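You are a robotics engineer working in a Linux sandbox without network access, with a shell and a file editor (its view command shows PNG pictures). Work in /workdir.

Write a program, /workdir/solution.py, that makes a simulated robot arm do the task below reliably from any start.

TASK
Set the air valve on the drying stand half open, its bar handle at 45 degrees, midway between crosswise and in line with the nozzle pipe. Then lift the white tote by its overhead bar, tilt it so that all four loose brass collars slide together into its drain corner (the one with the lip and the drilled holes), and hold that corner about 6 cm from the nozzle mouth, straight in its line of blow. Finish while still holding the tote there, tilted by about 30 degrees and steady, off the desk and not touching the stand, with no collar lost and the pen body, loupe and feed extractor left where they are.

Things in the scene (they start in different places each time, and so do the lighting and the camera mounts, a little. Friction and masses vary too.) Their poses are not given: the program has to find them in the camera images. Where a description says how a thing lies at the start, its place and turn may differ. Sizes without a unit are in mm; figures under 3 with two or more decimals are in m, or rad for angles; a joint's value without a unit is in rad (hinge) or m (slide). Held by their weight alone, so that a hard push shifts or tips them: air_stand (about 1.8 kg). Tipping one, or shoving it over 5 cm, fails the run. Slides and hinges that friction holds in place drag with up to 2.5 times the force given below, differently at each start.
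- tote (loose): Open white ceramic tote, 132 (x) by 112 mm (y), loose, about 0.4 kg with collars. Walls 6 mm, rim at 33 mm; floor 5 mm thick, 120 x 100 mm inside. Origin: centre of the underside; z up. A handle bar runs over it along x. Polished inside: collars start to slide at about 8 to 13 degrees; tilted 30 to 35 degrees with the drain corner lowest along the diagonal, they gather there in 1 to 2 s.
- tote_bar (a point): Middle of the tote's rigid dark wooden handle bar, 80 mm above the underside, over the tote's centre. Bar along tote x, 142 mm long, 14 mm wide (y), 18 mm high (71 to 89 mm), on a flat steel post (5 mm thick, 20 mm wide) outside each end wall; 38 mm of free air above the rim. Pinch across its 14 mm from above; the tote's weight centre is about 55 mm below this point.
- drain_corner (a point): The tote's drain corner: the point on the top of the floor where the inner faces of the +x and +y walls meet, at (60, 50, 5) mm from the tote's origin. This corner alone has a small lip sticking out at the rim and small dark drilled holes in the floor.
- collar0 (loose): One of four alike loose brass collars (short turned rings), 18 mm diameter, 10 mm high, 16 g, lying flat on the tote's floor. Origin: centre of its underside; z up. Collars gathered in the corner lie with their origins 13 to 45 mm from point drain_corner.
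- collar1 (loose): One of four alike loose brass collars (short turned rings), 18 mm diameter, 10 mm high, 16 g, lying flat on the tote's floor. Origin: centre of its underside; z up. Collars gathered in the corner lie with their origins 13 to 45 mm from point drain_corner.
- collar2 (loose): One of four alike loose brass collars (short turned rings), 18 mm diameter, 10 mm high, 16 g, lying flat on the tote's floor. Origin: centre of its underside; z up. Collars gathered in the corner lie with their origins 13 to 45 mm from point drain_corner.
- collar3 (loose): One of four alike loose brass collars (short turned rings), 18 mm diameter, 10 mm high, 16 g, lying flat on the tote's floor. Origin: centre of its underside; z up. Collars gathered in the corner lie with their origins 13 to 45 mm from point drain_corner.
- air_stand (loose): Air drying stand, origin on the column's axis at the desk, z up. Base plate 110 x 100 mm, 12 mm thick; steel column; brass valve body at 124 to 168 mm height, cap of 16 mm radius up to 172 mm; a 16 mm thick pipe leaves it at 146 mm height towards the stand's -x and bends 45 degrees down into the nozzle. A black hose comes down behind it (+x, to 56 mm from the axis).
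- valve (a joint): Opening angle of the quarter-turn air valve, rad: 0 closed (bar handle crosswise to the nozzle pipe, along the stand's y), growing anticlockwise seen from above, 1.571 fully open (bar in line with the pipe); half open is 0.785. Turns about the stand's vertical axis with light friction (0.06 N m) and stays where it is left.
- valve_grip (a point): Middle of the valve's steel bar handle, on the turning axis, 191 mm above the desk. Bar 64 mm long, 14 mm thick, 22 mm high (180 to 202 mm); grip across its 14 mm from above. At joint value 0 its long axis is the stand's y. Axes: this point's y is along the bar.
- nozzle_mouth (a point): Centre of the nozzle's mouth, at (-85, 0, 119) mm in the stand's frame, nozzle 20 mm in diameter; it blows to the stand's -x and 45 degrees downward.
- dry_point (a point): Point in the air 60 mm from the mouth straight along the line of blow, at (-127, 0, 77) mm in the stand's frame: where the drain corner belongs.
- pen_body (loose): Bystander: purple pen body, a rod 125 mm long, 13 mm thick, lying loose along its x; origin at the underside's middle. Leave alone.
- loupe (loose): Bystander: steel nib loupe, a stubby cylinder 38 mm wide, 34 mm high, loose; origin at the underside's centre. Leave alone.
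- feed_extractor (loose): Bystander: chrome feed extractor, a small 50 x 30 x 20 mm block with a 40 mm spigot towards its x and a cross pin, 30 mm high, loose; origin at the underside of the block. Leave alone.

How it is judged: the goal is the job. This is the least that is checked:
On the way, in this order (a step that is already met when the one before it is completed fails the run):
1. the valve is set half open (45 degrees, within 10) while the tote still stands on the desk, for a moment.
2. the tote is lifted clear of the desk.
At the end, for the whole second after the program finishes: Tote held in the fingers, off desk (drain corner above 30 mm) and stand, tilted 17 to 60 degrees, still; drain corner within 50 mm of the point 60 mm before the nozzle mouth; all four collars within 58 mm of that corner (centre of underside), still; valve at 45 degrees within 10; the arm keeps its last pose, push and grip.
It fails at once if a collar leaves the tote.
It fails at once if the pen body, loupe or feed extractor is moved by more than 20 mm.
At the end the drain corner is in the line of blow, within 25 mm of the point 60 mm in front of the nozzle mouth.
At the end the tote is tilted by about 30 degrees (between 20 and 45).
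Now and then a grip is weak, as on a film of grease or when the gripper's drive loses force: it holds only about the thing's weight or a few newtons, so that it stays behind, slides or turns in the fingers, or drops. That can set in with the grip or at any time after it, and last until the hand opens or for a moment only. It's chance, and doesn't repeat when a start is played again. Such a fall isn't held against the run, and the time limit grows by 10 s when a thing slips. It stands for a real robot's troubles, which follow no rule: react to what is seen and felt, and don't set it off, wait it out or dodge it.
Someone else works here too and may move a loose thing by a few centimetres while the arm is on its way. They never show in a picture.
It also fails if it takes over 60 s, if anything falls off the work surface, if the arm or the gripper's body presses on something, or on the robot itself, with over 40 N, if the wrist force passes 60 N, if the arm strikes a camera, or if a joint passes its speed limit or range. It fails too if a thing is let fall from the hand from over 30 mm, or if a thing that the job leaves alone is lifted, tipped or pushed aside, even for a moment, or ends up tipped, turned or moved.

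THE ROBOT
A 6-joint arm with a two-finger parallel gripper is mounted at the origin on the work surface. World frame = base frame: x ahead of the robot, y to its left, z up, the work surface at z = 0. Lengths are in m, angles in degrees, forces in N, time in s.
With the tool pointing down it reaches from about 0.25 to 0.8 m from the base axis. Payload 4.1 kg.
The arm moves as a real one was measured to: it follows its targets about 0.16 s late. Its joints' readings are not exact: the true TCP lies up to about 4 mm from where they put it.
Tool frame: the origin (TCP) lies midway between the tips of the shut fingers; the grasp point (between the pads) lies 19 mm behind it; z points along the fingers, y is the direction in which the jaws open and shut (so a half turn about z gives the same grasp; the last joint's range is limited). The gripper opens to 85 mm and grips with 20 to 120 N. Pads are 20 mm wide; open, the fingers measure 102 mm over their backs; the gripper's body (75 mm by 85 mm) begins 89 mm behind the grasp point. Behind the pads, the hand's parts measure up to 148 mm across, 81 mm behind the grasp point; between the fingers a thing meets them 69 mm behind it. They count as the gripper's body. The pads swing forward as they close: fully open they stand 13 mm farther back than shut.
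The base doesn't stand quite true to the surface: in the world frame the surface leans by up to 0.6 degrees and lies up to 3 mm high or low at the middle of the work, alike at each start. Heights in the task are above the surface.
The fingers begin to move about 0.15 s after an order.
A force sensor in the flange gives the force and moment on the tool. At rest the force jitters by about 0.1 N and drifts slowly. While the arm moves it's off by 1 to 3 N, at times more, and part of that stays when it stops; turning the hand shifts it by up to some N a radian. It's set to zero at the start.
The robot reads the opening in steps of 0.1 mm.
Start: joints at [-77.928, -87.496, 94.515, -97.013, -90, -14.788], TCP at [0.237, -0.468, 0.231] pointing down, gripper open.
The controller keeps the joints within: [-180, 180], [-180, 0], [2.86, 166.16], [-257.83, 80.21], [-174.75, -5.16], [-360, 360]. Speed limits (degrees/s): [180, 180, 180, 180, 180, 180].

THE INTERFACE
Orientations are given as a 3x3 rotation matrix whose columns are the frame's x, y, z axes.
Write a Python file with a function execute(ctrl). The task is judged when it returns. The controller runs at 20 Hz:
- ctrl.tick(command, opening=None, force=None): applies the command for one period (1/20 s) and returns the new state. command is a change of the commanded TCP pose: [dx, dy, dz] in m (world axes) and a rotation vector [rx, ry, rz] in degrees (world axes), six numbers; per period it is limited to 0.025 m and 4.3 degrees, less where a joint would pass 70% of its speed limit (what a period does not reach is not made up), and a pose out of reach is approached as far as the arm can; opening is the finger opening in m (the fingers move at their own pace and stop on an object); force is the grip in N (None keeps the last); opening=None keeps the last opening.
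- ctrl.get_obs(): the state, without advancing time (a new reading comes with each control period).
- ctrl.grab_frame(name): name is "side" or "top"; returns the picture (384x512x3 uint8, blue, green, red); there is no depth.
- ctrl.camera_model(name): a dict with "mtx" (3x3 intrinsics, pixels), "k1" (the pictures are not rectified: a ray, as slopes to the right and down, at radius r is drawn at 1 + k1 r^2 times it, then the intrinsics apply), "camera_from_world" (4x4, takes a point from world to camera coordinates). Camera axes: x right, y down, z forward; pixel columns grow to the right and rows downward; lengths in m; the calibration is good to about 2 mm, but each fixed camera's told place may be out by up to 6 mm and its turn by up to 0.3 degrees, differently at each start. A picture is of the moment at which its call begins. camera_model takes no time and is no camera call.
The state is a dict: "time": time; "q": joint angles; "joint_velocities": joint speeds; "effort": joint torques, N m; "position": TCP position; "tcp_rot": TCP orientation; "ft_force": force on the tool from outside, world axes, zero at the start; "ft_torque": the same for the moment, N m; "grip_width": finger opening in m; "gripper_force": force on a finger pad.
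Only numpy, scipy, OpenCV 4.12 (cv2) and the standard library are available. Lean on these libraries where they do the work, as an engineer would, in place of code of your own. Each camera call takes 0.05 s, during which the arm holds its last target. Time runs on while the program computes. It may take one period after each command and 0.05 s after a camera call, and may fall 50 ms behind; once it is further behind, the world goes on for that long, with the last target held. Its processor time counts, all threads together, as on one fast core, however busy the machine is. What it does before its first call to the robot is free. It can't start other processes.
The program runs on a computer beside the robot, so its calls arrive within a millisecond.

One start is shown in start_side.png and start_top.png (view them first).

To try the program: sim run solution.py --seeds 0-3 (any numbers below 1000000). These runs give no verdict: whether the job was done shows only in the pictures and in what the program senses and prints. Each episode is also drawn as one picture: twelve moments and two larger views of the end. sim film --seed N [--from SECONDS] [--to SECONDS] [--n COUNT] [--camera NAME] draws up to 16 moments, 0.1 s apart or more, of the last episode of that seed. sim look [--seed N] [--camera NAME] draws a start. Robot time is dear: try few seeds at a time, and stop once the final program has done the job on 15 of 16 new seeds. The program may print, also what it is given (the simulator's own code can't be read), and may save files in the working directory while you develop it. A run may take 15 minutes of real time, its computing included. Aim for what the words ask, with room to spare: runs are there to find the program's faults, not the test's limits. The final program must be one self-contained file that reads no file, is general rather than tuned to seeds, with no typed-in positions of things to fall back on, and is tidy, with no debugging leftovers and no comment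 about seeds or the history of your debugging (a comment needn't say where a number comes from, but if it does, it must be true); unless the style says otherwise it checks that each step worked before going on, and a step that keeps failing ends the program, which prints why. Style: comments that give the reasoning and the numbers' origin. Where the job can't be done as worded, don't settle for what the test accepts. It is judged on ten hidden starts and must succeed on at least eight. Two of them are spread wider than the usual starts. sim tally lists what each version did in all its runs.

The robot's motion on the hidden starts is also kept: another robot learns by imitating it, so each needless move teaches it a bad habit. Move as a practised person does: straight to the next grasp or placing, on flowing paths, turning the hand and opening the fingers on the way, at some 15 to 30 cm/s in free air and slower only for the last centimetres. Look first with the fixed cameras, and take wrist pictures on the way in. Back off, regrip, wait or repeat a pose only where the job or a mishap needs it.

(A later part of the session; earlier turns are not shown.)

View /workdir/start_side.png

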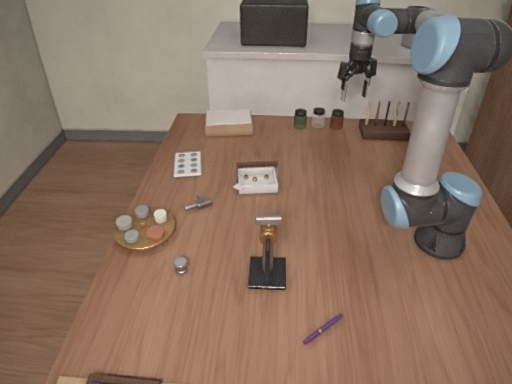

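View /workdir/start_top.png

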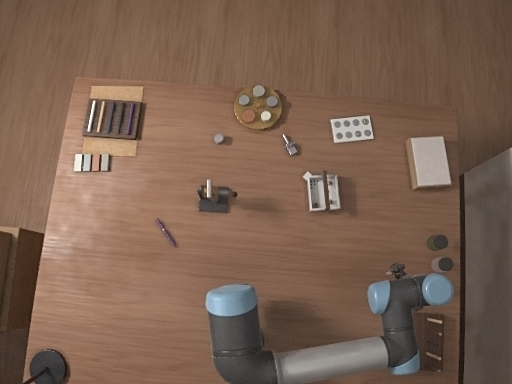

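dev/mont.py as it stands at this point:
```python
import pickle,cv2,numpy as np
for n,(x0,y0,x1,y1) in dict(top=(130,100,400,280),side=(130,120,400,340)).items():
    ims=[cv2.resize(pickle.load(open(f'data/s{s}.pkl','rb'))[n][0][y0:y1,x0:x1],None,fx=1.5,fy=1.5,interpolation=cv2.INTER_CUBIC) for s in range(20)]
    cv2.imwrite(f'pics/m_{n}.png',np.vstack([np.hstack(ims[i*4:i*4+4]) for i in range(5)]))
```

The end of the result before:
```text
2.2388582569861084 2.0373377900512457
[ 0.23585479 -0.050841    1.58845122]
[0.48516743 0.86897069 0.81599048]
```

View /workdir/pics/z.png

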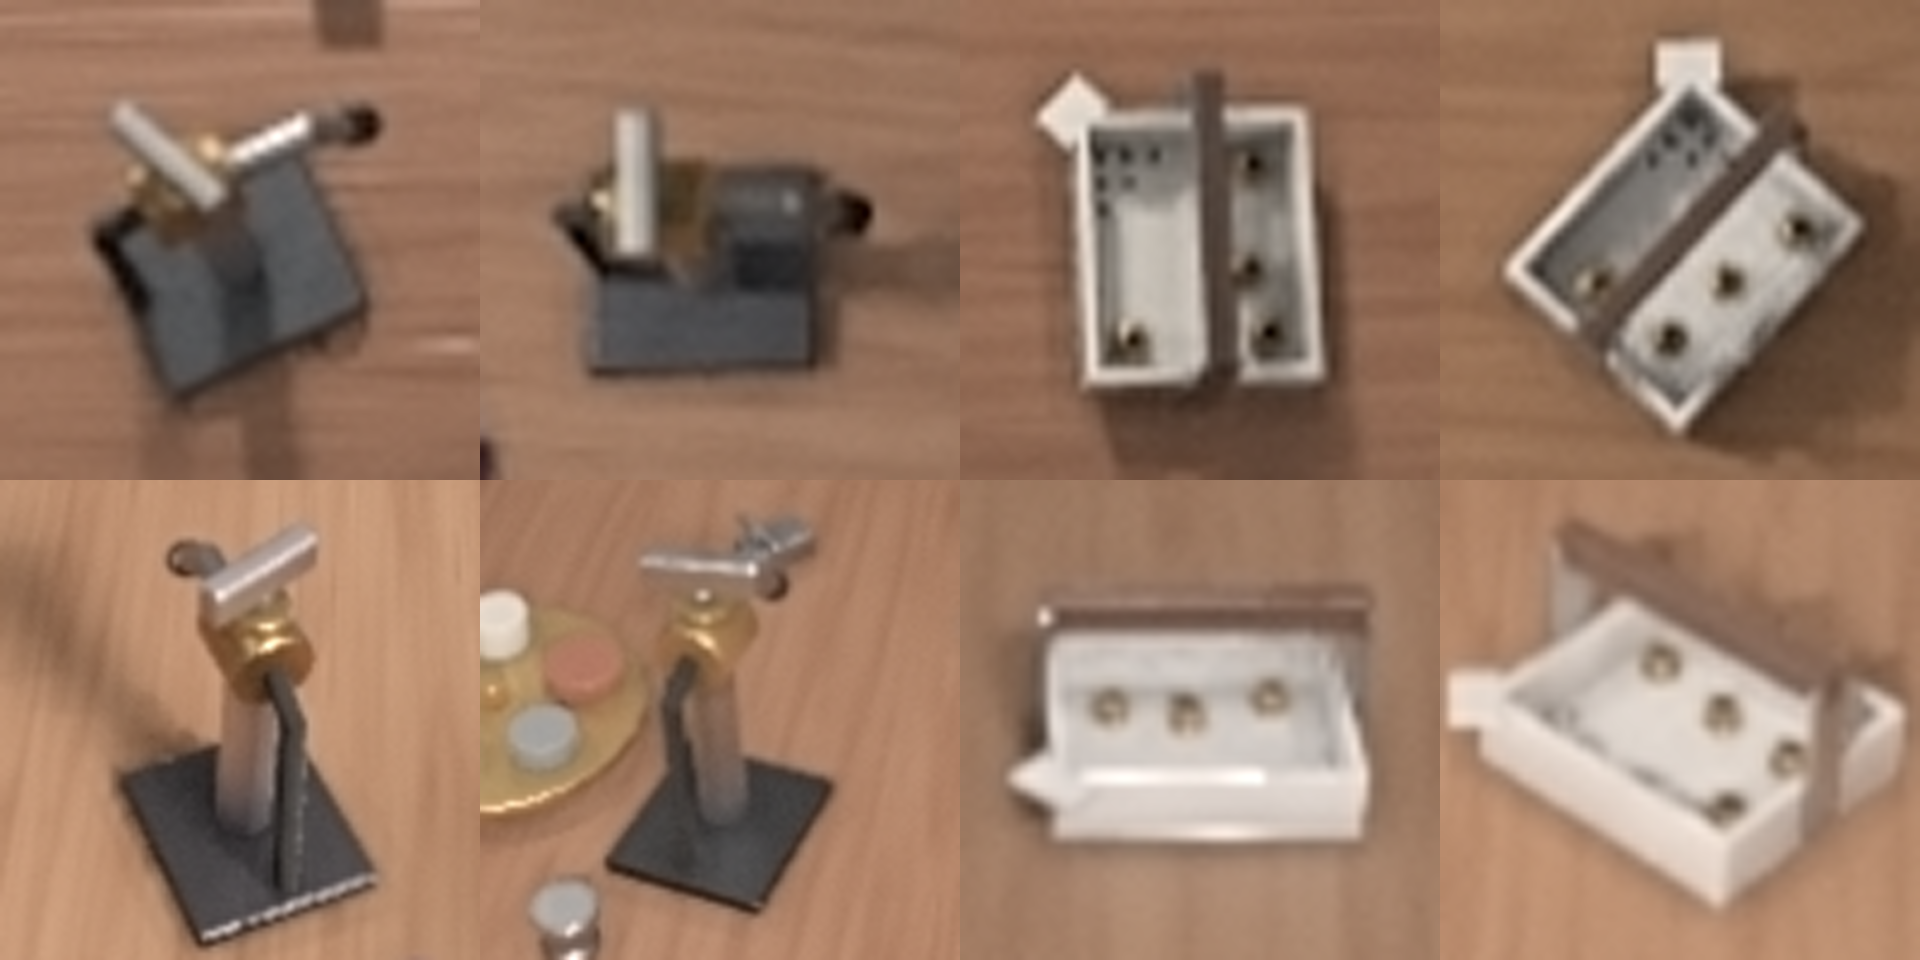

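```bash
cd /workdir; cat > dev/vis.py <<'E'
import cv2
import numpy as np
from scipy.ndimage import maximum_filter
from scipy.spatial.transform import Rotation

cv2.setNumThreads(1)
MM = 1e-3
DEG = np.pi / 180
X, Y, Z = np.eye(3)


# ---------------------------------------------------------------- geometry

def turn(rotvec):
    return cv2.Rodrigues(np.asarray(rotvec, float))[0]


def rotvec_of(rot):
    return Rotation.from_matrix(rot).as_rotvec()


def frame(pos=(0, 0, 0), rot=np.eye(3)):
    pose = np.eye(4)
    pose[:3, :3], pose[:3, 3] = rot, pos
    return pose


def apply(pose, points):
    return points @ pose[:3, :3].T + pose[:3, 3]


def yaw_of(pose):
    return np.arctan2(pose[1, 0], pose[0, 0])


def unit(v):
    return v / np.maximum(np.linalg.norm(v, axis=-1, keepdims=True), 1e-9)


def box(centre, size, rot=np.eye(3)):
    """A box, in mm, as the pose that takes the cube from -1 to 1 onto it."""
    return frame(np.array(centre) * MM, rot * np.array(size) * MM / 2)


def rod_box(a, b, radius):
    """The box round a rod from a to b, in mm."""
    a, b = np.array(a, float), np.array(b, float)
    along = unit(b - a)
    side = unit(np.cross(along, Y if abs(along[1]) < 0.9 else X))
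    rot = np.column_stack([along, side, np.cross(along, side)])
    return box((a + b) / 2, (np.linalg.norm(b - a), 2 * radius, 2 * radius), rot)


def box_edges(solid, top_only=False):
    corners = np.array([(x, y, z) for x in (-1, 1) for y in (-1, 1) for z in (-1, 1)], float)
    return [(apply(solid, a) / MM, apply(solid, b) / MM, 0)
            for i, a in enumerate(corners) for b in corners[:i]
            if np.sum(a != b) == 1 and (not top_only or a[2] == b[2] == 1)]


class Shape:
    """Straight edges (end, end, radius; mm) cut into short pieces, and the boxes that hide them.
    An edge with a radius is a round rod, which shows one outline on each side of its axis."""
    PIECE = 14  # mm: 4 to 5 pixels, enough to average out the grain of the wood

    def __init__(self, edges, solids):
        rows = []
        for a, b, radius in edges:
            a, b = np.array(a, float), np.array(b, float)
            count = max(1, round(np.linalg.norm(b - a) / self.PIECE))
            rows += [(*(a + (b - a) * (i + 0.5) / count), *((b - a) / count), r)
                     for i in range(count) for r in {radius, -radius}]
        rows = np.array(rows) * MM
        self.mid, self.span, self.radius = rows[:, :3], rows[:, 3:6], rows[:, 6:]
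        self.solids = np.array(solids)


def tote_shape():
    bar = box((0, 0, 80), (142, 14, 18))
    lip = box((69, 59, 31.5), (26, 26, 3), turn(45 * DEG * Z))
    posts = [box((s * 68.5, 0, 50), (5, 20, 42)) for s in (-1, 1)]
    walls = [box((s * 63, 0, 16.5), (6, 112, 33)) for s in (-1, 1)]
    walls += [box((0, s * 53, 16.5), (132, 6, 33)) for s in (-1, 1)]
    edges = box_edges(box((0, 0, 16.5), (132, 112, 33))) + box_edges(bar)
    edges += box_edges(box((0, 0, 16.5), (120, 100, 33)), True) + box_edges(lip, True)
    return Shape(edges, [bar, lip, box((0, 0, 2.5), (132, 112, 5))] + posts + walls)


def stand_shape():
    plate = box((0, 0, 6), (110, 100, 12))
    rods = [((0, 0, 12), (0, 0, 124), 14), ((-22, 0, 146), (22, 0, 146), 22),
            ((-24, 0, 146), (-58, 0, 146), 8), ((-66, 0, 138), (-85, 0, 119), 10),
            ((50, 0, 12), (50, 0, 125), 6)]
    return Shape(box_edges(plate) + rods, [plate] + [rod_box(a, b, 0.7 * r) for a, b, r in rods])


def handle_shape():
    bar = box((0, 0, 191), (14, 64, 22))
    return Shape(box_edges(bar), [bar])


TOTE, STAND, HANDLE = tote_shape(), stand_shape(), handle_shape()


class Thing:
    """The tote (valve is None) or the stand with its handle, at an estimated pose."""

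    def __init__(self, pose, valve=None):
        self.pose, self.valve = pose, valve
        self.match = 0.0   # share of the edges in view that were found in the pictures
        self.seen = 0      # number of edge pieces in view

    def parts(self):
        if self.valve is None:
            return [(TOTE, self.pose)]
        return [(STAND, self.pose), (HANDLE, self.pose @ frame(rot=turn(self.valve * Z)))]

    def solids(self):
        return np.concatenate([pose @ shape.solids for shape, pose in self.parts()])


# ------------------------------------------------------------------ vision

class Camera:
    def __init__(self, model):
        self.mtx, self.k1 = np.array(model["mtx"]), model["k1"]
        self.from_world = np.array(model["camera_from_world"])
        self.eye = np.linalg.inv(self.from_world)[:3, 3]
        self.shift = np.zeros(2)  # pixels: the error of the told pose, as far as it is known

    def project(self, points):
        p = apply(self.from_world, points)
        ray = p[..., :2] / p[..., 2:]
        ray = ray * (1 + self.k1 * (ray[..., :1] ** 2 + ray[..., 1:] ** 2))
        return ray * np.diag(self.mtx)[:2] + self.mtx[:2, 2] + self.shift

    def jacobian(self, points):
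        """Pixels per metre, as (point, world axis, image axis)."""
        return (self.project(points[:, None] + MM * np.eye(3)) - self.project(points)[:, None]) / MM

    def hidden(self, points, solids):
        """Which points lie behind one of the boxes (slab test, starting 1.5 mm off the point)."""
        inverse = np.linalg.inv(solids)
        rot = inverse[:, :3, :3]
        toward = unit(self.eye - points)
        start = rot @ (points + 1.5 * MM * toward).T + inverse[:, :3, 3:]
        step = rot @ toward.T + 1e-9
        a, b = (-0.98 - start) / step, (0.98 - start) / step
        enter, leave = np.minimum(a, b).max(1), np.maximum(a, b).min(1)
        return (leave > np.maximum(enter, 0)).any(0)


def sample(image, pixels):
    return cv2.remap(image, pixels.astype(np.float32), None, cv2.INTER_LINEAR,
                     borderMode=cv2.BORDER_REPLICATE)


class View:
    """One picture, with the boxes round the arm as it stood when the picture was taken."""

    def __init__(self, camera, picture, arm):
        self.camera, self.picture, self.arm = camera, picture, arm
        lab = cv2.cvtColor(picture, cv2.COLOR_BGR2Lab).astype(np.float32) - np.float32([0, 128, 128])
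        # Scaled by the desk's lightness, so that the lighting drops out. Colour counts
        # double: grain and shadows change the lightness, grey things on wood the colour too.
        self.lab = lab * np.float32([1, 2, 2]) / np.median(lab[96:288:4, 128:384:4, 0])
        self._directions = None

    def directions(self):
        """Blurred edge direction as (cos 2a, sin 2a): a matching edge scores, clutter cancels."""
        if self._directions is None:
            gx = cv2.Sobel(self.lab, -1, 1, 0, scale=1 / 8)
            gy = cv2.Sobel(self.lab, -1, 0, 1, scale=1 / 8)
            xx, yy, xy = (cv2.transform(g, np.ones((1, 3))) for g in (gx * gx, gy * gy, gx * gy))
            norm = xx + yy + 0.06 ** 2
            self._directions = cv2.GaussianBlur(cv2.merge([(xx - yy) / norm, 2 * xy / norm]), (0, 0), 1.2)
        return self._directions

    def edges(self, thing, others=()):
        """The thing's edge pieces in view: place, pixel, image span, image normal, part number."""
        rows = []
        for number, (shape, pose) in enumerate(thing.parts()):
            mid, span = apply(pose, shape.mid), shape.span @ pose[:3, :3].T
            mid = mid + shape.radius * unit(np.cross(span, mid - self.camera.eye))
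            rows.append(np.column_stack([mid, span, np.full(len(mid), number)]))
        rows = np.vstack(rows)
        solids = np.concatenate([thing.solids(), self.arm] + [other.solids() for other in others])
        rows = rows[~self.camera.hidden(rows[:, :3], solids)]
        pixel = self.camera.project(rows[:, :3])
        span = self.camera.project(rows[:, :3] + rows[:, 3:6]) - pixel
        keep = (np.linalg.norm(span, axis=1) > 1.5) & (pixel > 4).all(1) & (pixel < (507, 379)).all(1)
        normal = unit(span[keep])[:, ::-1] * (1, -1)
        return rows[keep, :3], pixel[keep], span[keep], normal, rows[keep, 6]


def grid(reach, step=7 * MM):
    ticks = step * np.arange(-round(reach / step), round(reach / step) + 1)
    return np.array([(x, y, 0) for x in ticks for y in ticks])


def best_shift(views, thing, shifts, others=()):
    """Coarse search: slide the thing's edges over the pictures. Returns (score, moved thing)."""
    total, count = np.zeros(len(shifts)), 0
    for view in views:
        place, pixel, _, normal, _ = view.edges(thing, others)
        if len(place):
            found = sample(view.directions(), pixel[:, None] + shifts @ view.camera.jacobian(place))
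            wanted = np.column_stack([normal[:, 0] ** 2 - normal[:, 1] ** 2, 2 * normal.prod(1)])
            total += (found @ wanted[:, :, None].astype(np.float32)).sum(0)[:, 0]
            count += len(place)
    best = total.argmax()
    return total[best] / (count + 20), Thing(frame(shifts[best]) @ thing.pose, thing.valve)


def edge_peaks(view, pixel, span, normal):
    """Colour steps within 4 pixels across each edge piece: their offsets and strengths (0 to 1)."""
    offsets = np.arange(-5, 5.1, 0.5)
    across = pixel[:, None] + offsets[:, None] * normal[:, None]
    profile = sum(sample(view.lab, across + t * span[:, None]) for t in (-0.33, 0, 0.33)) / 3
    step = np.linalg.norm(profile[:, 2:] - profile[:, :-2], axis=2)
    before, here, after = step[:, :-2], step[:, 1:-1], step[:, 2:]
    peak = (here > before) & (here >= after)
    parabola = 0.25 * (after - before) / np.maximum(2 * here - before - after, 1e-6)
    return offsets[2:-2] + peak * parabola, peak * here ** 2 / (here ** 2 + 0.08 ** 2)


def refine(views, thing, freedom, others=(), pivot=np.zeros(3), camera_slack=0.4):
    """Fit the pose to sub-pixel edges, each piece weighing the colour steps near it.
    freedom holds the prior spreads of shift (3) and turn (3) about the pivot, in the thing's
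    axes, and of the valve. Each view may slide by camera_slack pixels; the slides are returned."""
    spread = np.concatenate([freedom, np.full(2 * len(views), camera_slack)])
    state = np.zeros(len(spread))
    fit = thing
    for widths in ((2.0, 1.6, 1.3), (1.2, 1.0, 0.8), (0.7, 0.6, 0.6)):
        blocks = []
        for k, view in enumerate(views):
            place, pixel, span, normal, part = view.edges(fit, others)
            if not len(place):
                continue
            slide = slice(7 + 2 * k, 9 + 2 * k)
            pull = (view.camera.jacobian(place) @ normal[:, :, None])[:, :, 0] @ fit.pose[:3, :3]
            torque = np.cross(apply(np.linalg.inv(fit.pose), place) - pivot, pull)
            rows = np.zeros((len(place), len(state)))
            rows[:, :3], rows[:, 3:6], rows[:, 6], rows[:, slide] = pull, torque, torque[:, 2] * part, normal
            blocks.append((rows, *edge_peaks(view, pixel + state[slide], span, normal)))
        if not blocks:
            return Thing(thing.pose, thing.valve), np.zeros((len(views), 2))
        rows, offsets, strengths = (np.vstack(b) for b in zip(*blocks))
        change = np.zeros(len(state))
        for width in widths:
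            odds = strengths * np.exp(-0.5 * ((offsets - (rows @ change)[:, None]) / width) ** 2)
            weights = odds / (odds.sum(1, keepdims=True) + 0.25) / width ** 2
            change = np.linalg.solve(rows.T * weights.sum(1) @ rows + np.diag(spread ** -2.0),
                                     rows.T @ (weights * offsets).sum(1) - state / spread ** 2)
        state += change
        move = frame(pivot + state[:3], turn(state[3:6])) @ frame(-pivot)
        fit = Thing(thing.pose @ move, None if thing.valve is None else thing.valve + state[6])
    fit.match, fit.seen = odds.max(1).mean(), len(odds)
    return fit, state[7:].reshape(-1, 2)


# The desk lies within 3 mm and 0.6 degrees of z = 0.
ON_DESK = np.array([0.03, 0.03, 1.5 * MM, 0.2 * DEG, 0.2 * DEG, 0.3, 0.3])


def spots(view, bright, count):
    """The likeliest places in reach for a white or a black thing some 10 cm across."""
    cell = 5 * MM
    xs, ys = np.arange(0.15, 0.85, cell), np.arange(-0.6, 0.6, cell)
    plane = np.stack(np.meshgrid(xs, ys, [0.02], indexing="ij"), -1)[:, :, 0]
    lab = sample(view.lab, view.camera.project(plane))
    desk = np.median(lab[::3, ::3].reshape(-1, 3), axis=0)
    warmth = lab[..., 1:] @ desk[1:] / (desk[1:] @ desk[1:])  # 1 on wood, near 0 on grey
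    light = lab[..., 0] / desk[0]
    evidence = np.clip(1.6 - 2 * warmth, 0, 1) * np.clip((light - 0.9) * (4 if bright else -4), 0, 1)
    if not bright: evidence = np.clip(1.6 - 2 * warmth, 0, 1) * np.clip((1.1-light) * 3, 0, 1)
    density = cv2.GaussianBlur(evidence, (0, 0), 0.035 / cell)
    radius = np.linalg.norm(plane[..., :2], axis=2)
    peaks = (density == maximum_filter(density, 15)) & (radius > 0.25) & (radius < 0.85) & (density > 0.1)
    places = plane[peaks] * (1, 1, 0)
    free = ~view.camera.hidden(places, view.arm)
    return places[free][np.argsort(-density[peaks][free])[:count]]


def find(views, valve, others=()):
    guesses = []
    for place in spots(views[0], valve is None, 3):
        guesses += [best_shift(views, Thing(frame(place, turn(a * DEG * Z)), valve), grid(0.035), others)
                    for a in range(0, 360, 12)]
    guesses.sort(key=lambda g: -g[0])
    fits = [refine(views, g[1], ON_DESK, others, camera_slack=1.2) for g in guesses[:4]]
    return max(fits, key=lambda f: f[0].match), guesses, fits
E
cat > dev/t1.py <<'E'
import sys,pickle,time; sys.path.insert(0,'dev')
from vis import *
def overlay(v,th,slide,others=(),h=36,sc=6):
    pl,px,sp,n,_=v.edges(th,others); px=px+slide
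    c=v.camera.project(apply(th.pose,np.array([0,0,.04 if th.valve is None else .1]))).astype(int)
    if th.valve is not None and v.camera.eye[2]<1: h=54;sc=4
    im=cv2.copyMakeBorder(v.picture,h,h,h,h,0)[c[1]:c[1]+2*h,c[0]:c[0]+2*h]
    im=cv2.resize(im,None,fx=sc,fy=sc,interpolation=cv2.INTER_CUBIC)
    for p,s in zip(px,sp):
        a,b=[tuple(np.round((p+t*s-c+h+.5)*sc-.5).astype(int)) for t in(-.3,.3)]
        cv2.line(im,a,b,(0,255,0),1)
    return im
if __name__=='__main__':
  ims=[]
  for s in range(20):
    d=pickle.load(open(f'data/s{s}.pkl','rb'))
    t=time.process_time()
    arm=np.array([box((0,0,300),(250,250,600)),box((150,-250,500),(300,500,200))])
    V=[View(Camera(d[n+'_m']),d[n][0],arm) for n in('top','side')]
    (st,sl),g,f=find(V,0.1); t1=time.process_time()-t
    (to,sl2),g2,f2=find(V,None,[st])
    print(s,'%.2f'%t1,(st.pose[:3,3]*1e3).round(1),'%.1f %.1f'%(yaw_of(st.pose)/DEG,st.valve/DEG),sl.ravel().round(1),[(round(x[0].match,2),round(yaw_of(x[0].pose)/DEG)) for x in f],len(g)//30)
    print('      ',(to.pose[:3,3]*1e3).round(1),'%.1f'%(yaw_of(to.pose)/DEG),sl2.ravel().round(1),[(round(x[0].match,2),round(yaw_of(x[0].pose)/DEG)) for x in f2],len(g2)//30)
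    ims.append(np.hstack([overlay(V[i],st,sl[i]) for i in(0,1)]+[overlay(V[i],to,sl2[i],[st]) for i in(0,1)]))
  cv2.imwrite('pics/o.png',np.vstack([ims[i] for i in(0,6,10,14)]))
E
OMP_NUM_THREADS=1 python3 dev/t1.py | sed 's/np.float64//g'
```

View /workdir/pics/o.png

```text
0 0.78 [708.1 103.3  -1.2] 76.8 10.9 [-1.4 -1.   1.   1.9] [((0.49), 77), ((0.45), -103), ((0.47), 77), ((0.45), -103)] 3
       [ 5.032e+02 -1.250e+02 -4.000e-01] 5.7 [-0.7 -1.   0.6  0.8] [((0.61), 6), ((0.6), -174), ((0.58), -174), ((0.59), 6)] 3
1 0.54 [ 5.884e+02  2.375e+02 -4.000e-01] 114.7 12.0 [-1.3  0.5 -0.6 -0.8] [((0.43), 115), ((0.4), -69), ((0.42), 112), ((0.41), -66)] 3
       [ 565.4 -307.5   -0.7] -1.1 [-1.3  0.8 -0.5 -0.7] [((0.6), -1), ((0.58), 179), ((0.55), 178), ((0.54), -3)] 3
2 0.54 [475.3 264.8   0.8] 100.2 8.2 [ 0.  -0.1  0.6  0.7] [((0.55), -80), ((0.57), 100), ((0.55), 100), ((0.55), -80)] 3
       [ 5.528e+02 -2.463e+02 -1.000e-01] -55.8 [-0.1  0.5 -0.5  0. ] [((0.58), -56), ((0.55), 124), ((0.57), -55), ((0.54), 125)] 3
3 0.55 [518.  294.3   1. ] 116.9 22.8 [0.3 0.1 0.6 0.1] [((0.47), 117), ((0.44), -62), ((0.37), 123), ((0.4), -63)] 3
       [ 476.6 -317.8    0. ] -28.4 [-0.5 -0.3 -0.  -0.5] [((0.57), -28), ((0.55), 152), ((0.57), -29), ((0.53), 151)] 3
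4 0.55 [603.4 198.1  -0.8] -82.0 12.2 [-1.8  0.3  0.4  1.2] [((0.5), -82), ((0.51), 98), ((0.51), 98), ((0.51), -82)] 3
       [ 5.486e+02 -1.574e+02 -3.000e-01] -26.6 [-1.2  0.3 -0.1 -0.3] [((0.54), -26), ((0.51), 154), ((0.54), -27), ((0.52), 153)] 3
5 0.53 [590.7 376.   -1.1] 107.9 -0.1 [-1.2 -0.4 -0.1  1.3] [((0.51), 108), ((0.49), -72), ((0.45), 109), ((0.42), -68)] 3
       [ 4.769e+02 -2.965e+02 -4.000e-01] -58.8 [-0.   0.2 -0.3  0.2] [((0.58), -59), ((0.55), 122), ((0.52), -58), ((0.47), 124)] 3
6 0.52 [482.  265.4   0.6] 117.8 18.2 [ 0.1  0.5 -0.  -0.1] [((0.58), 118), ((0.48), -62), ((0.46), -63), ((0.51), 118)] 3
       [ 5.248e+02 -1.311e+02 -4.000e-01] -11.5 [-0.2 -0.  -0.   0.2] [((0.59), -12), ((0.58), 169), ((0.55), 170), ((0.46), -8)] 3
7 0.55 [5.069e+02 2.527e+02 5.000e-01] -83.6 0.5 [-0.4 -0.1  0.5  0.9] [((0.57), -84), ((0.57), 96), ((0.54), -85), ((0.56), 96)] 3
       [ 5.983e+02 -1.935e+02 -5.000e-01] 28.4 [-0.1 -0.2  0.2  0.2] [((0.55), 28), ((0.53), -152), ((0.54), -151), ((0.54), 29)] 3
8 0.57 [588.3 297.6   1.1] 125.0 0.2 [-0.8  0.3  1.4 -0.1] [((0.47), -55), ((0.49), 125), ((0.46), 125), ((0.44), -55)] 3
       [ 5.593e+02 -2.941e+02  1.000e-01] -17.1 [-0.7 -0.4  0.3 -0.8] [((0.58), -17), ((0.56), 163), ((0.59), -17), ((0.56), 163)] 3
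9 0.56 [ 6.578e+02  1.609e+02 -5.000e-01] -70.4 24.5 [ 0.1 -0.6  1.1  2.2] [((0.47), -71), ((0.48), 110), ((0.51), 110), ((0.51), -70)] 3
       [ 518.3 -223.4   -1. ] 28.2 [ 0.6 -0.7  0.4  1.6] [((0.59), 28), ((0.57), -152), ((0.56), -151), ((0.59), 28)] 3
10 0.55 [ 5.437e+02  1.440e+02 -4.000e-01] -84.4 4.0 [-0.3 -0.   0.5  1.5] [((0.46), -84), ((0.45), 96), ((0.46), 96), ((0.48), -84)] 3
       [ 549.1 -295.2   -0.6] 29.9 [ 0.5 -0.   0.   0.7] [((0.53), -150), ((0.54), 30), ((0.53), -150), ((0.54), 30)] 3
11 0.39 [4.556e+02 3.167e+02 1.000e-01] 103.5 -6.1 [-1.1  1.8 -1.2 -0.3] [((0.45), -77), ((0.46), 103), ((0.44), -76), ((0.46), 103)] 2
       [ 4.780e+02 -1.106e+02 -2.000e-01] -40.1 [-1.3  1.8 -1.6 -0.6] [((0.55), -40), ((0.51), 141), ((0.53), 140), ((0.59), -40)] 3
12 0.56 [595.8 383.    0. ] 99.1 -5.3 [-1.8  0.4  0.4  0.4] [((0.51), 99), ((0.47), -81), ((0.5), 99), ((0.46), -81)] 3
       [ 5.380e+02 -2.059e+02 -3.000e-01] -23.7 [-1.4  0.6 -0.4 -0.7] [((0.61), -24), ((0.59), 156), ((0.41), -32), ((0.37), 147)] 3
13 0.55 [602.6 219.7   1.6] 97.2 18.2 [-1.9 -1.5  2.4 -1.1] [((0.42), 97), ((0.42), -84), ((0.52), 97), ((0.4), -80)] 3
       [ 5.434e+02 -8.390e+01 -2.000e-01] -31.2 [-0.7 -0.7  0.4  0. ] [((0.47), -31), ((0.46), 151), ((0.46), 149), ((0.46), -29)] 3
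14 0.54 [563.  120.4   0.6] 119.7 17.1 [-2.   1.1 -0.1 -0.5] [((0.5), 120), ((0.45), -60), ((0.39), -63), ((0.49), 120)] 3
       [ 5.928e+02 -1.600e+02 -3.000e-01] 40.1 [-0.6  0.5 -0.6 -1. ] [((0.61), 40), ((0.59), -140), ((0.58), 41), ((0.56), -139)] 3
15 0.56 [628.5 235.7  -0. ] 94.2 3.3 [-1.2  0.1  0.7  0.5] [((0.52), 94), ((0.49), -86), ((0.51), 94), ((0.45), -88)] 3
       [ 422.  -202.5   -0.7] -14.1 [-0.9 -0.6  0.4  0.2] [((0.63), -14), ((0.62), 166), ((0.58), 165), ((0.57), -15)] 3
16 0.56 [ 6.625e+02  2.277e+02 -3.000e-01] 106.4 9.1 [-1.1  1.5 -0.7  0.7] [((0.53), -73), ((0.55), 106), ((0.49), -74), ((0.52), 106)] 3
       [ 5.162e+02 -3.961e+02 -3.000e-01] 35.8 [ 0.1  1.  -1.1 -0.2] [((0.56), 36), ((0.55), -144), ((0.44), -148), ((0.48), 34)] 3
17 0.54 [ 6.385e+02  2.508e+02 -1.000e-01] 107.5 0.1 [-2.6  1.9  0.  -0.6] [((0.51), 107), ((0.52), -73), ((0.54), 108), ((0.53), -73)] 3
       [ 414.6 -267.7    0.5] 5.0 [-1.2  1.  -0.8 -2.1] [((0.59), 5), ((0.57), -175), ((0.59), 5), ((0.57), -175)] 3
18 0.56 [4.785e+02 1.762e+02 3.000e-01] 92.7 23.8 [-0.9  0.2  0.5  1.3] [((0.53), -87), ((0.54), 93), ((0.51), -88), ((0.53), 92)] 3
       [ 517.7 -268.2   -0.7] -17.5 [-0.5 -0.1 -0.1  0.7] [((0.6), -18), ((0.58), 163), ((0.59), -18), ((0.58), 162)] 3
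19 0.55 [679.5 197.2  -0.7] 87.1 13.0 [-1.8 -0.2 -0.1  1.1] [((0.51), 87), ((0.46), -94), ((0.51), 87), ((0.47), -93)] 3
       [ 5.167e+02 -2.776e+02 -4.000e-01] -20.8 [-1.  -0.2  0.  -0.1] [((0.57), -21), ((0.55), 159), ((0.5), 161), ((0.52), -20)] 2
```

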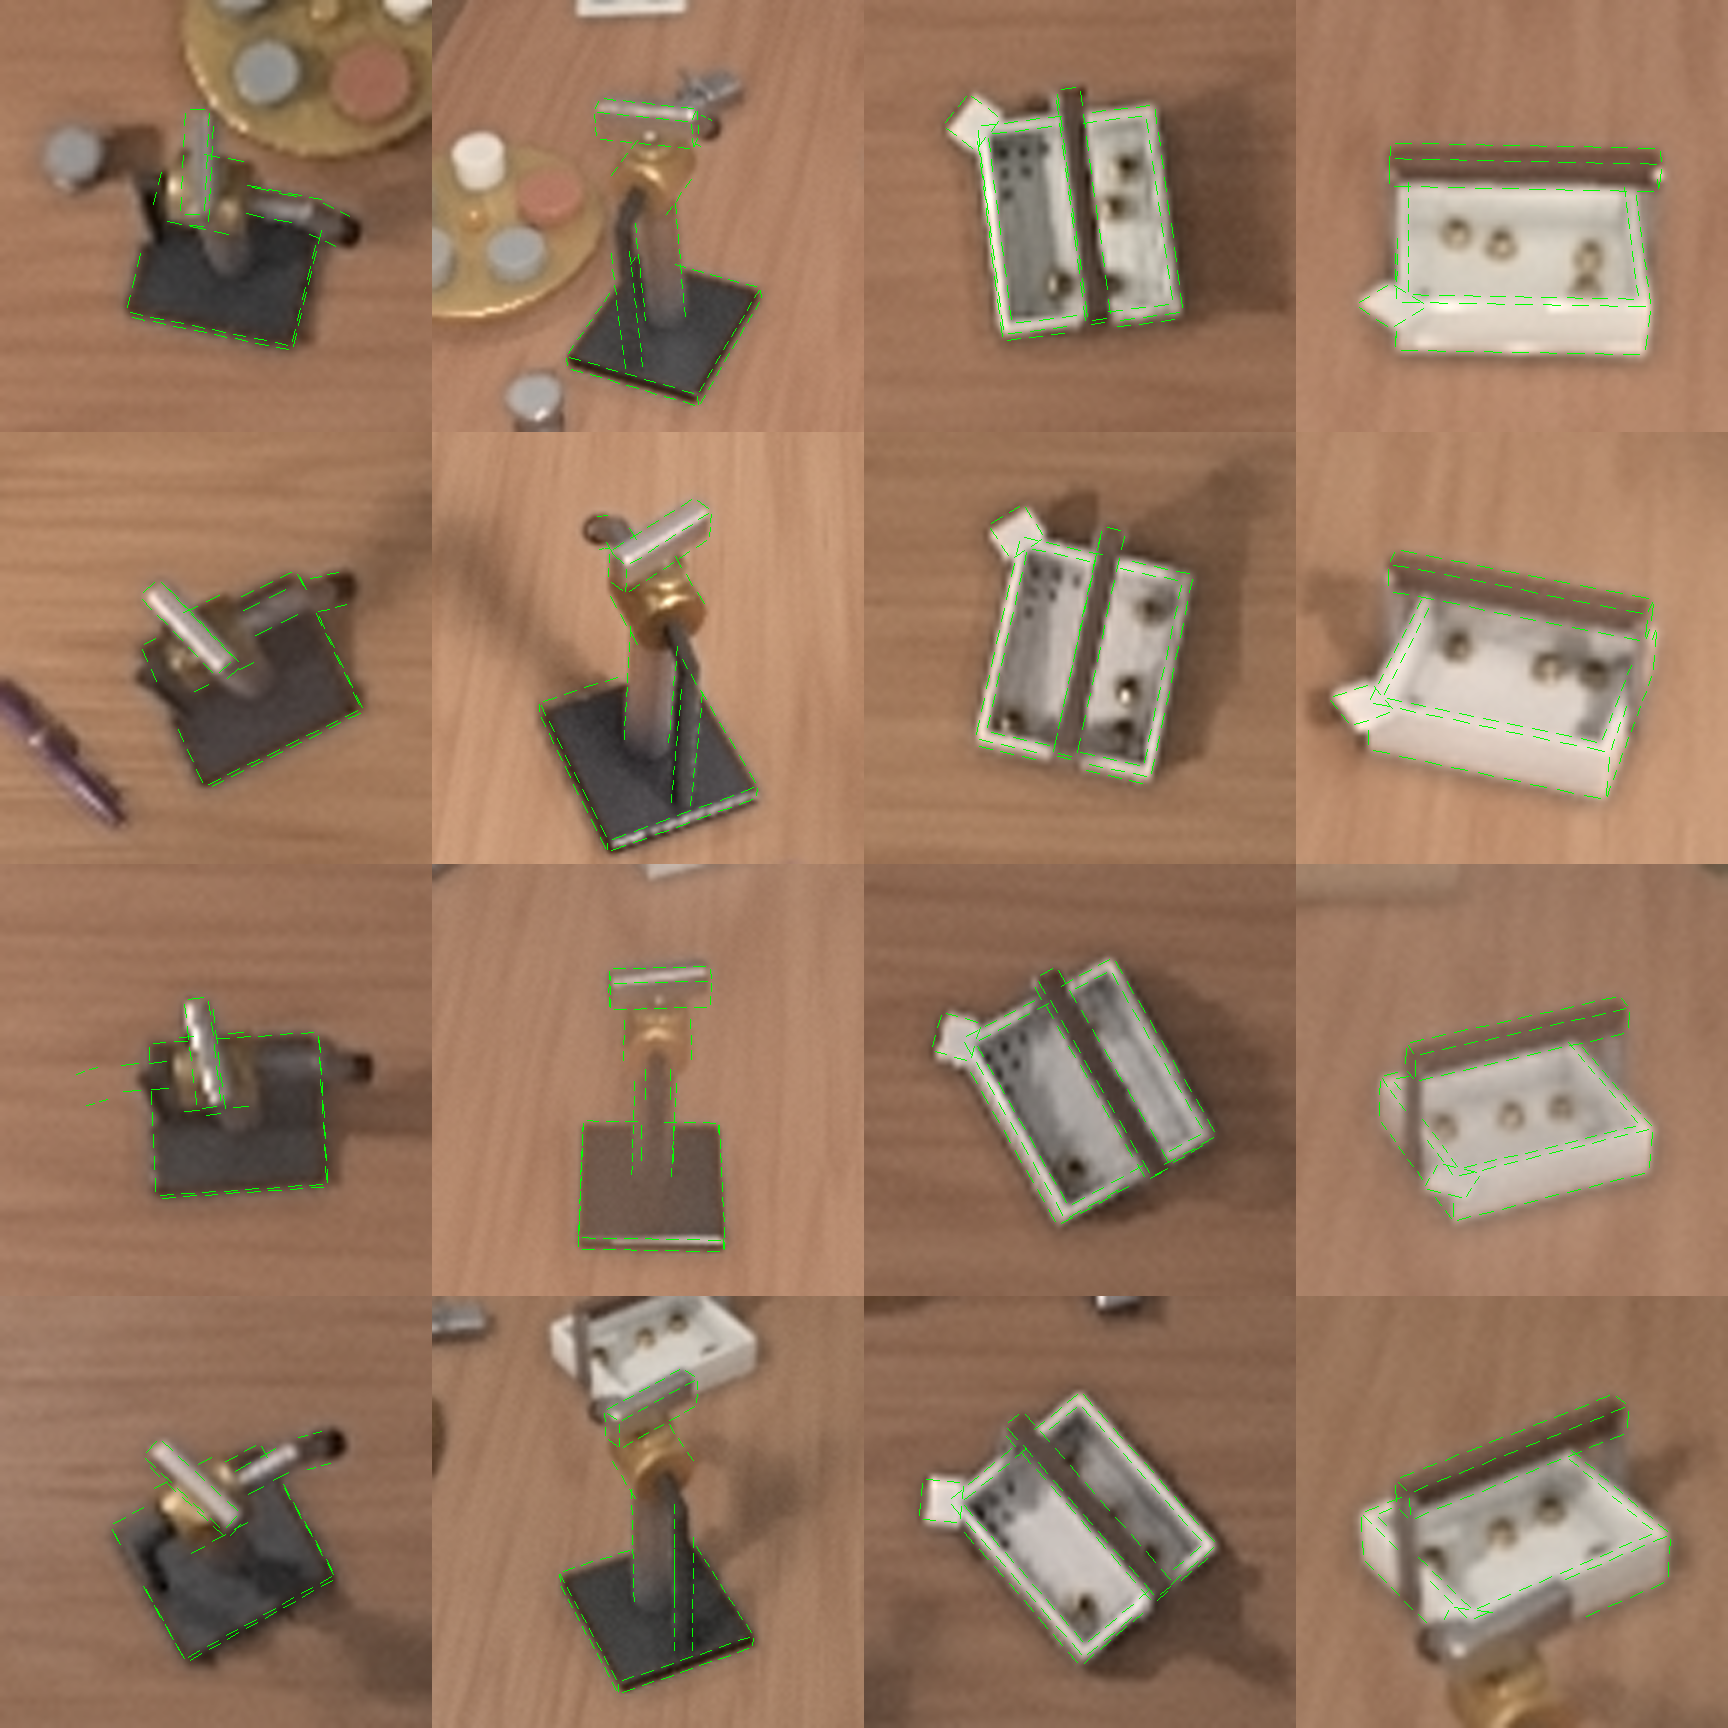

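```bash
cd /workdir; cat > dev/t2.py <<'E'
import sys,pickle,time; sys.path.insert(0,'dev')
from vis import *
rows=[];R={}
for s in range(20):
    d=pickle.load(open(f'data/s{s}.pkl','rb'))
    arm=np.array([box((0,0,300),(250,250,600)),box((150,-250,500),(300,500,200))])
    V=[View(Camera(d[n+'_m']),d[n][0],arm) for n in('top','side')]
    (st,sl),g,f=find(V,0.1)
    if yaw_of(st.pose)<0: st=Thing(st.pose@frame(rot=turn(np.pi*Z)),st.valve)
    st,sl=refine(V,st,ON_DESK*[1,1,.3,1,1,1,1]); R[s]=(st.pose,st.valve,sl)
    print(s,(st.pose[:3,3]*1e3).round(1),round(yaw_of(st.pose)/DEG,1),round(st.valve/DEG,1),sl.ravel().round(1))
    r=[]
    for v,k in zip(V,sl):
        t=np.arange(-50,50,.5)*MM
        P=np.stack(np.meshgrid(t,t,[0.202],indexing='ij'),-1)[:,:,0]
        px=v.camera.project(apply(st.parts()[1][1],P))+k
        im=cv2.remap(v.picture,px.astype(np.float32),None,cv2.INTER_CUBIC)
        cv2.rectangle(im,(36,86),(164,114),(0,255,0),1); r.append(im)
    rows.append(np.vstack(r))
cv2.imwrite('pics/o.png',np.vstack([np.hstack(rows[:10]),np.hstack(rows[10:])]))
E
OMP_NUM_THREADS=1 python3 dev/t2.py
```

View /workdir/pics/o.png

```text
0 [706.5 107.   -1.4] 76.8 15.4 [ 0.1 -1.2  0.8  0.7]
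1 [ 5.889e+02  2.370e+02 -3.000e-01] 114.2 22.6 [-0.7  0.1 -0.  -0.5]
2 [474.3 266.5   0.8] 100.2 8.1 [ 0.2 -0.3  0.2  0.3]
3 [516.8 294.6   1. ] 116.8 23.1 [ 0.1 -0.2  0.2  0.2]
4 [601.7 202.4  -0.8] 97.9 7.1 [-0.5 -0.   0.  -0.1]
5 [590.8 379.   -1.1] 108.1 -0.6 [-0.3 -0.1  0.1  0.1]
6 [481.4 265.5   0.6] 117.9 18.6 [ 0.   0.4 -0.2 -0. ]
7 [5.06e+02 2.55e+02 5.00e-01] 96.3 0.5 [ 0.  -0.2  0.2  0.2]
8 [585.2 299.    1.4] 125.0 0.1 [-0.5 -0.3  0.4 -0.3]
9 [655.5 164.5  -0.8] 109.7 25.6 [ 0.7 -0.9  0.7  1. ]
10 [542.9 146.9  -0.6] 96.0 6.0 [ 0.2 -0.2  0.2  0.5]
11 [4.563e+02 3.169e+02 1.000e-01] 103.4 -4.4 [-0.6  1.4 -0.9 -0.3]
12 [5.945e+02 3.857e+02 2.000e-01] 99.2 -8.7 [-1.   0.1  0.  -0.5]
13 [597.3 220.1   2. ] 97.3 18.7 [-1.  -0.4  0.4 -0.7]
14 [561.8 123.    0.9] 119.4 22.6 [-1.1  0.6 -0.3 -0.9]
15 [626.7 237.    0. ] 94.0 17.5 [-0.3 -0.2  0.2  0. ]
16 [ 6.621e+02  2.307e+02 -3.000e-01] 106.2 6.1 [-0.4  1.  -0.6 -0.2]
17 [ 6.369e+02  2.504e+02 -1.000e-01] 107.4 -0.2 [-0.5  1.  -0.5 -0.4]
18 [4.769e+02 1.799e+02 4.000e-01] 92.7 25.5 [-0.  -0.   0.   0.2]
19 [679.1 201.6  -0.7] 87.2 13.2 [-0.4 -0.2  0.1 -0.1]
```

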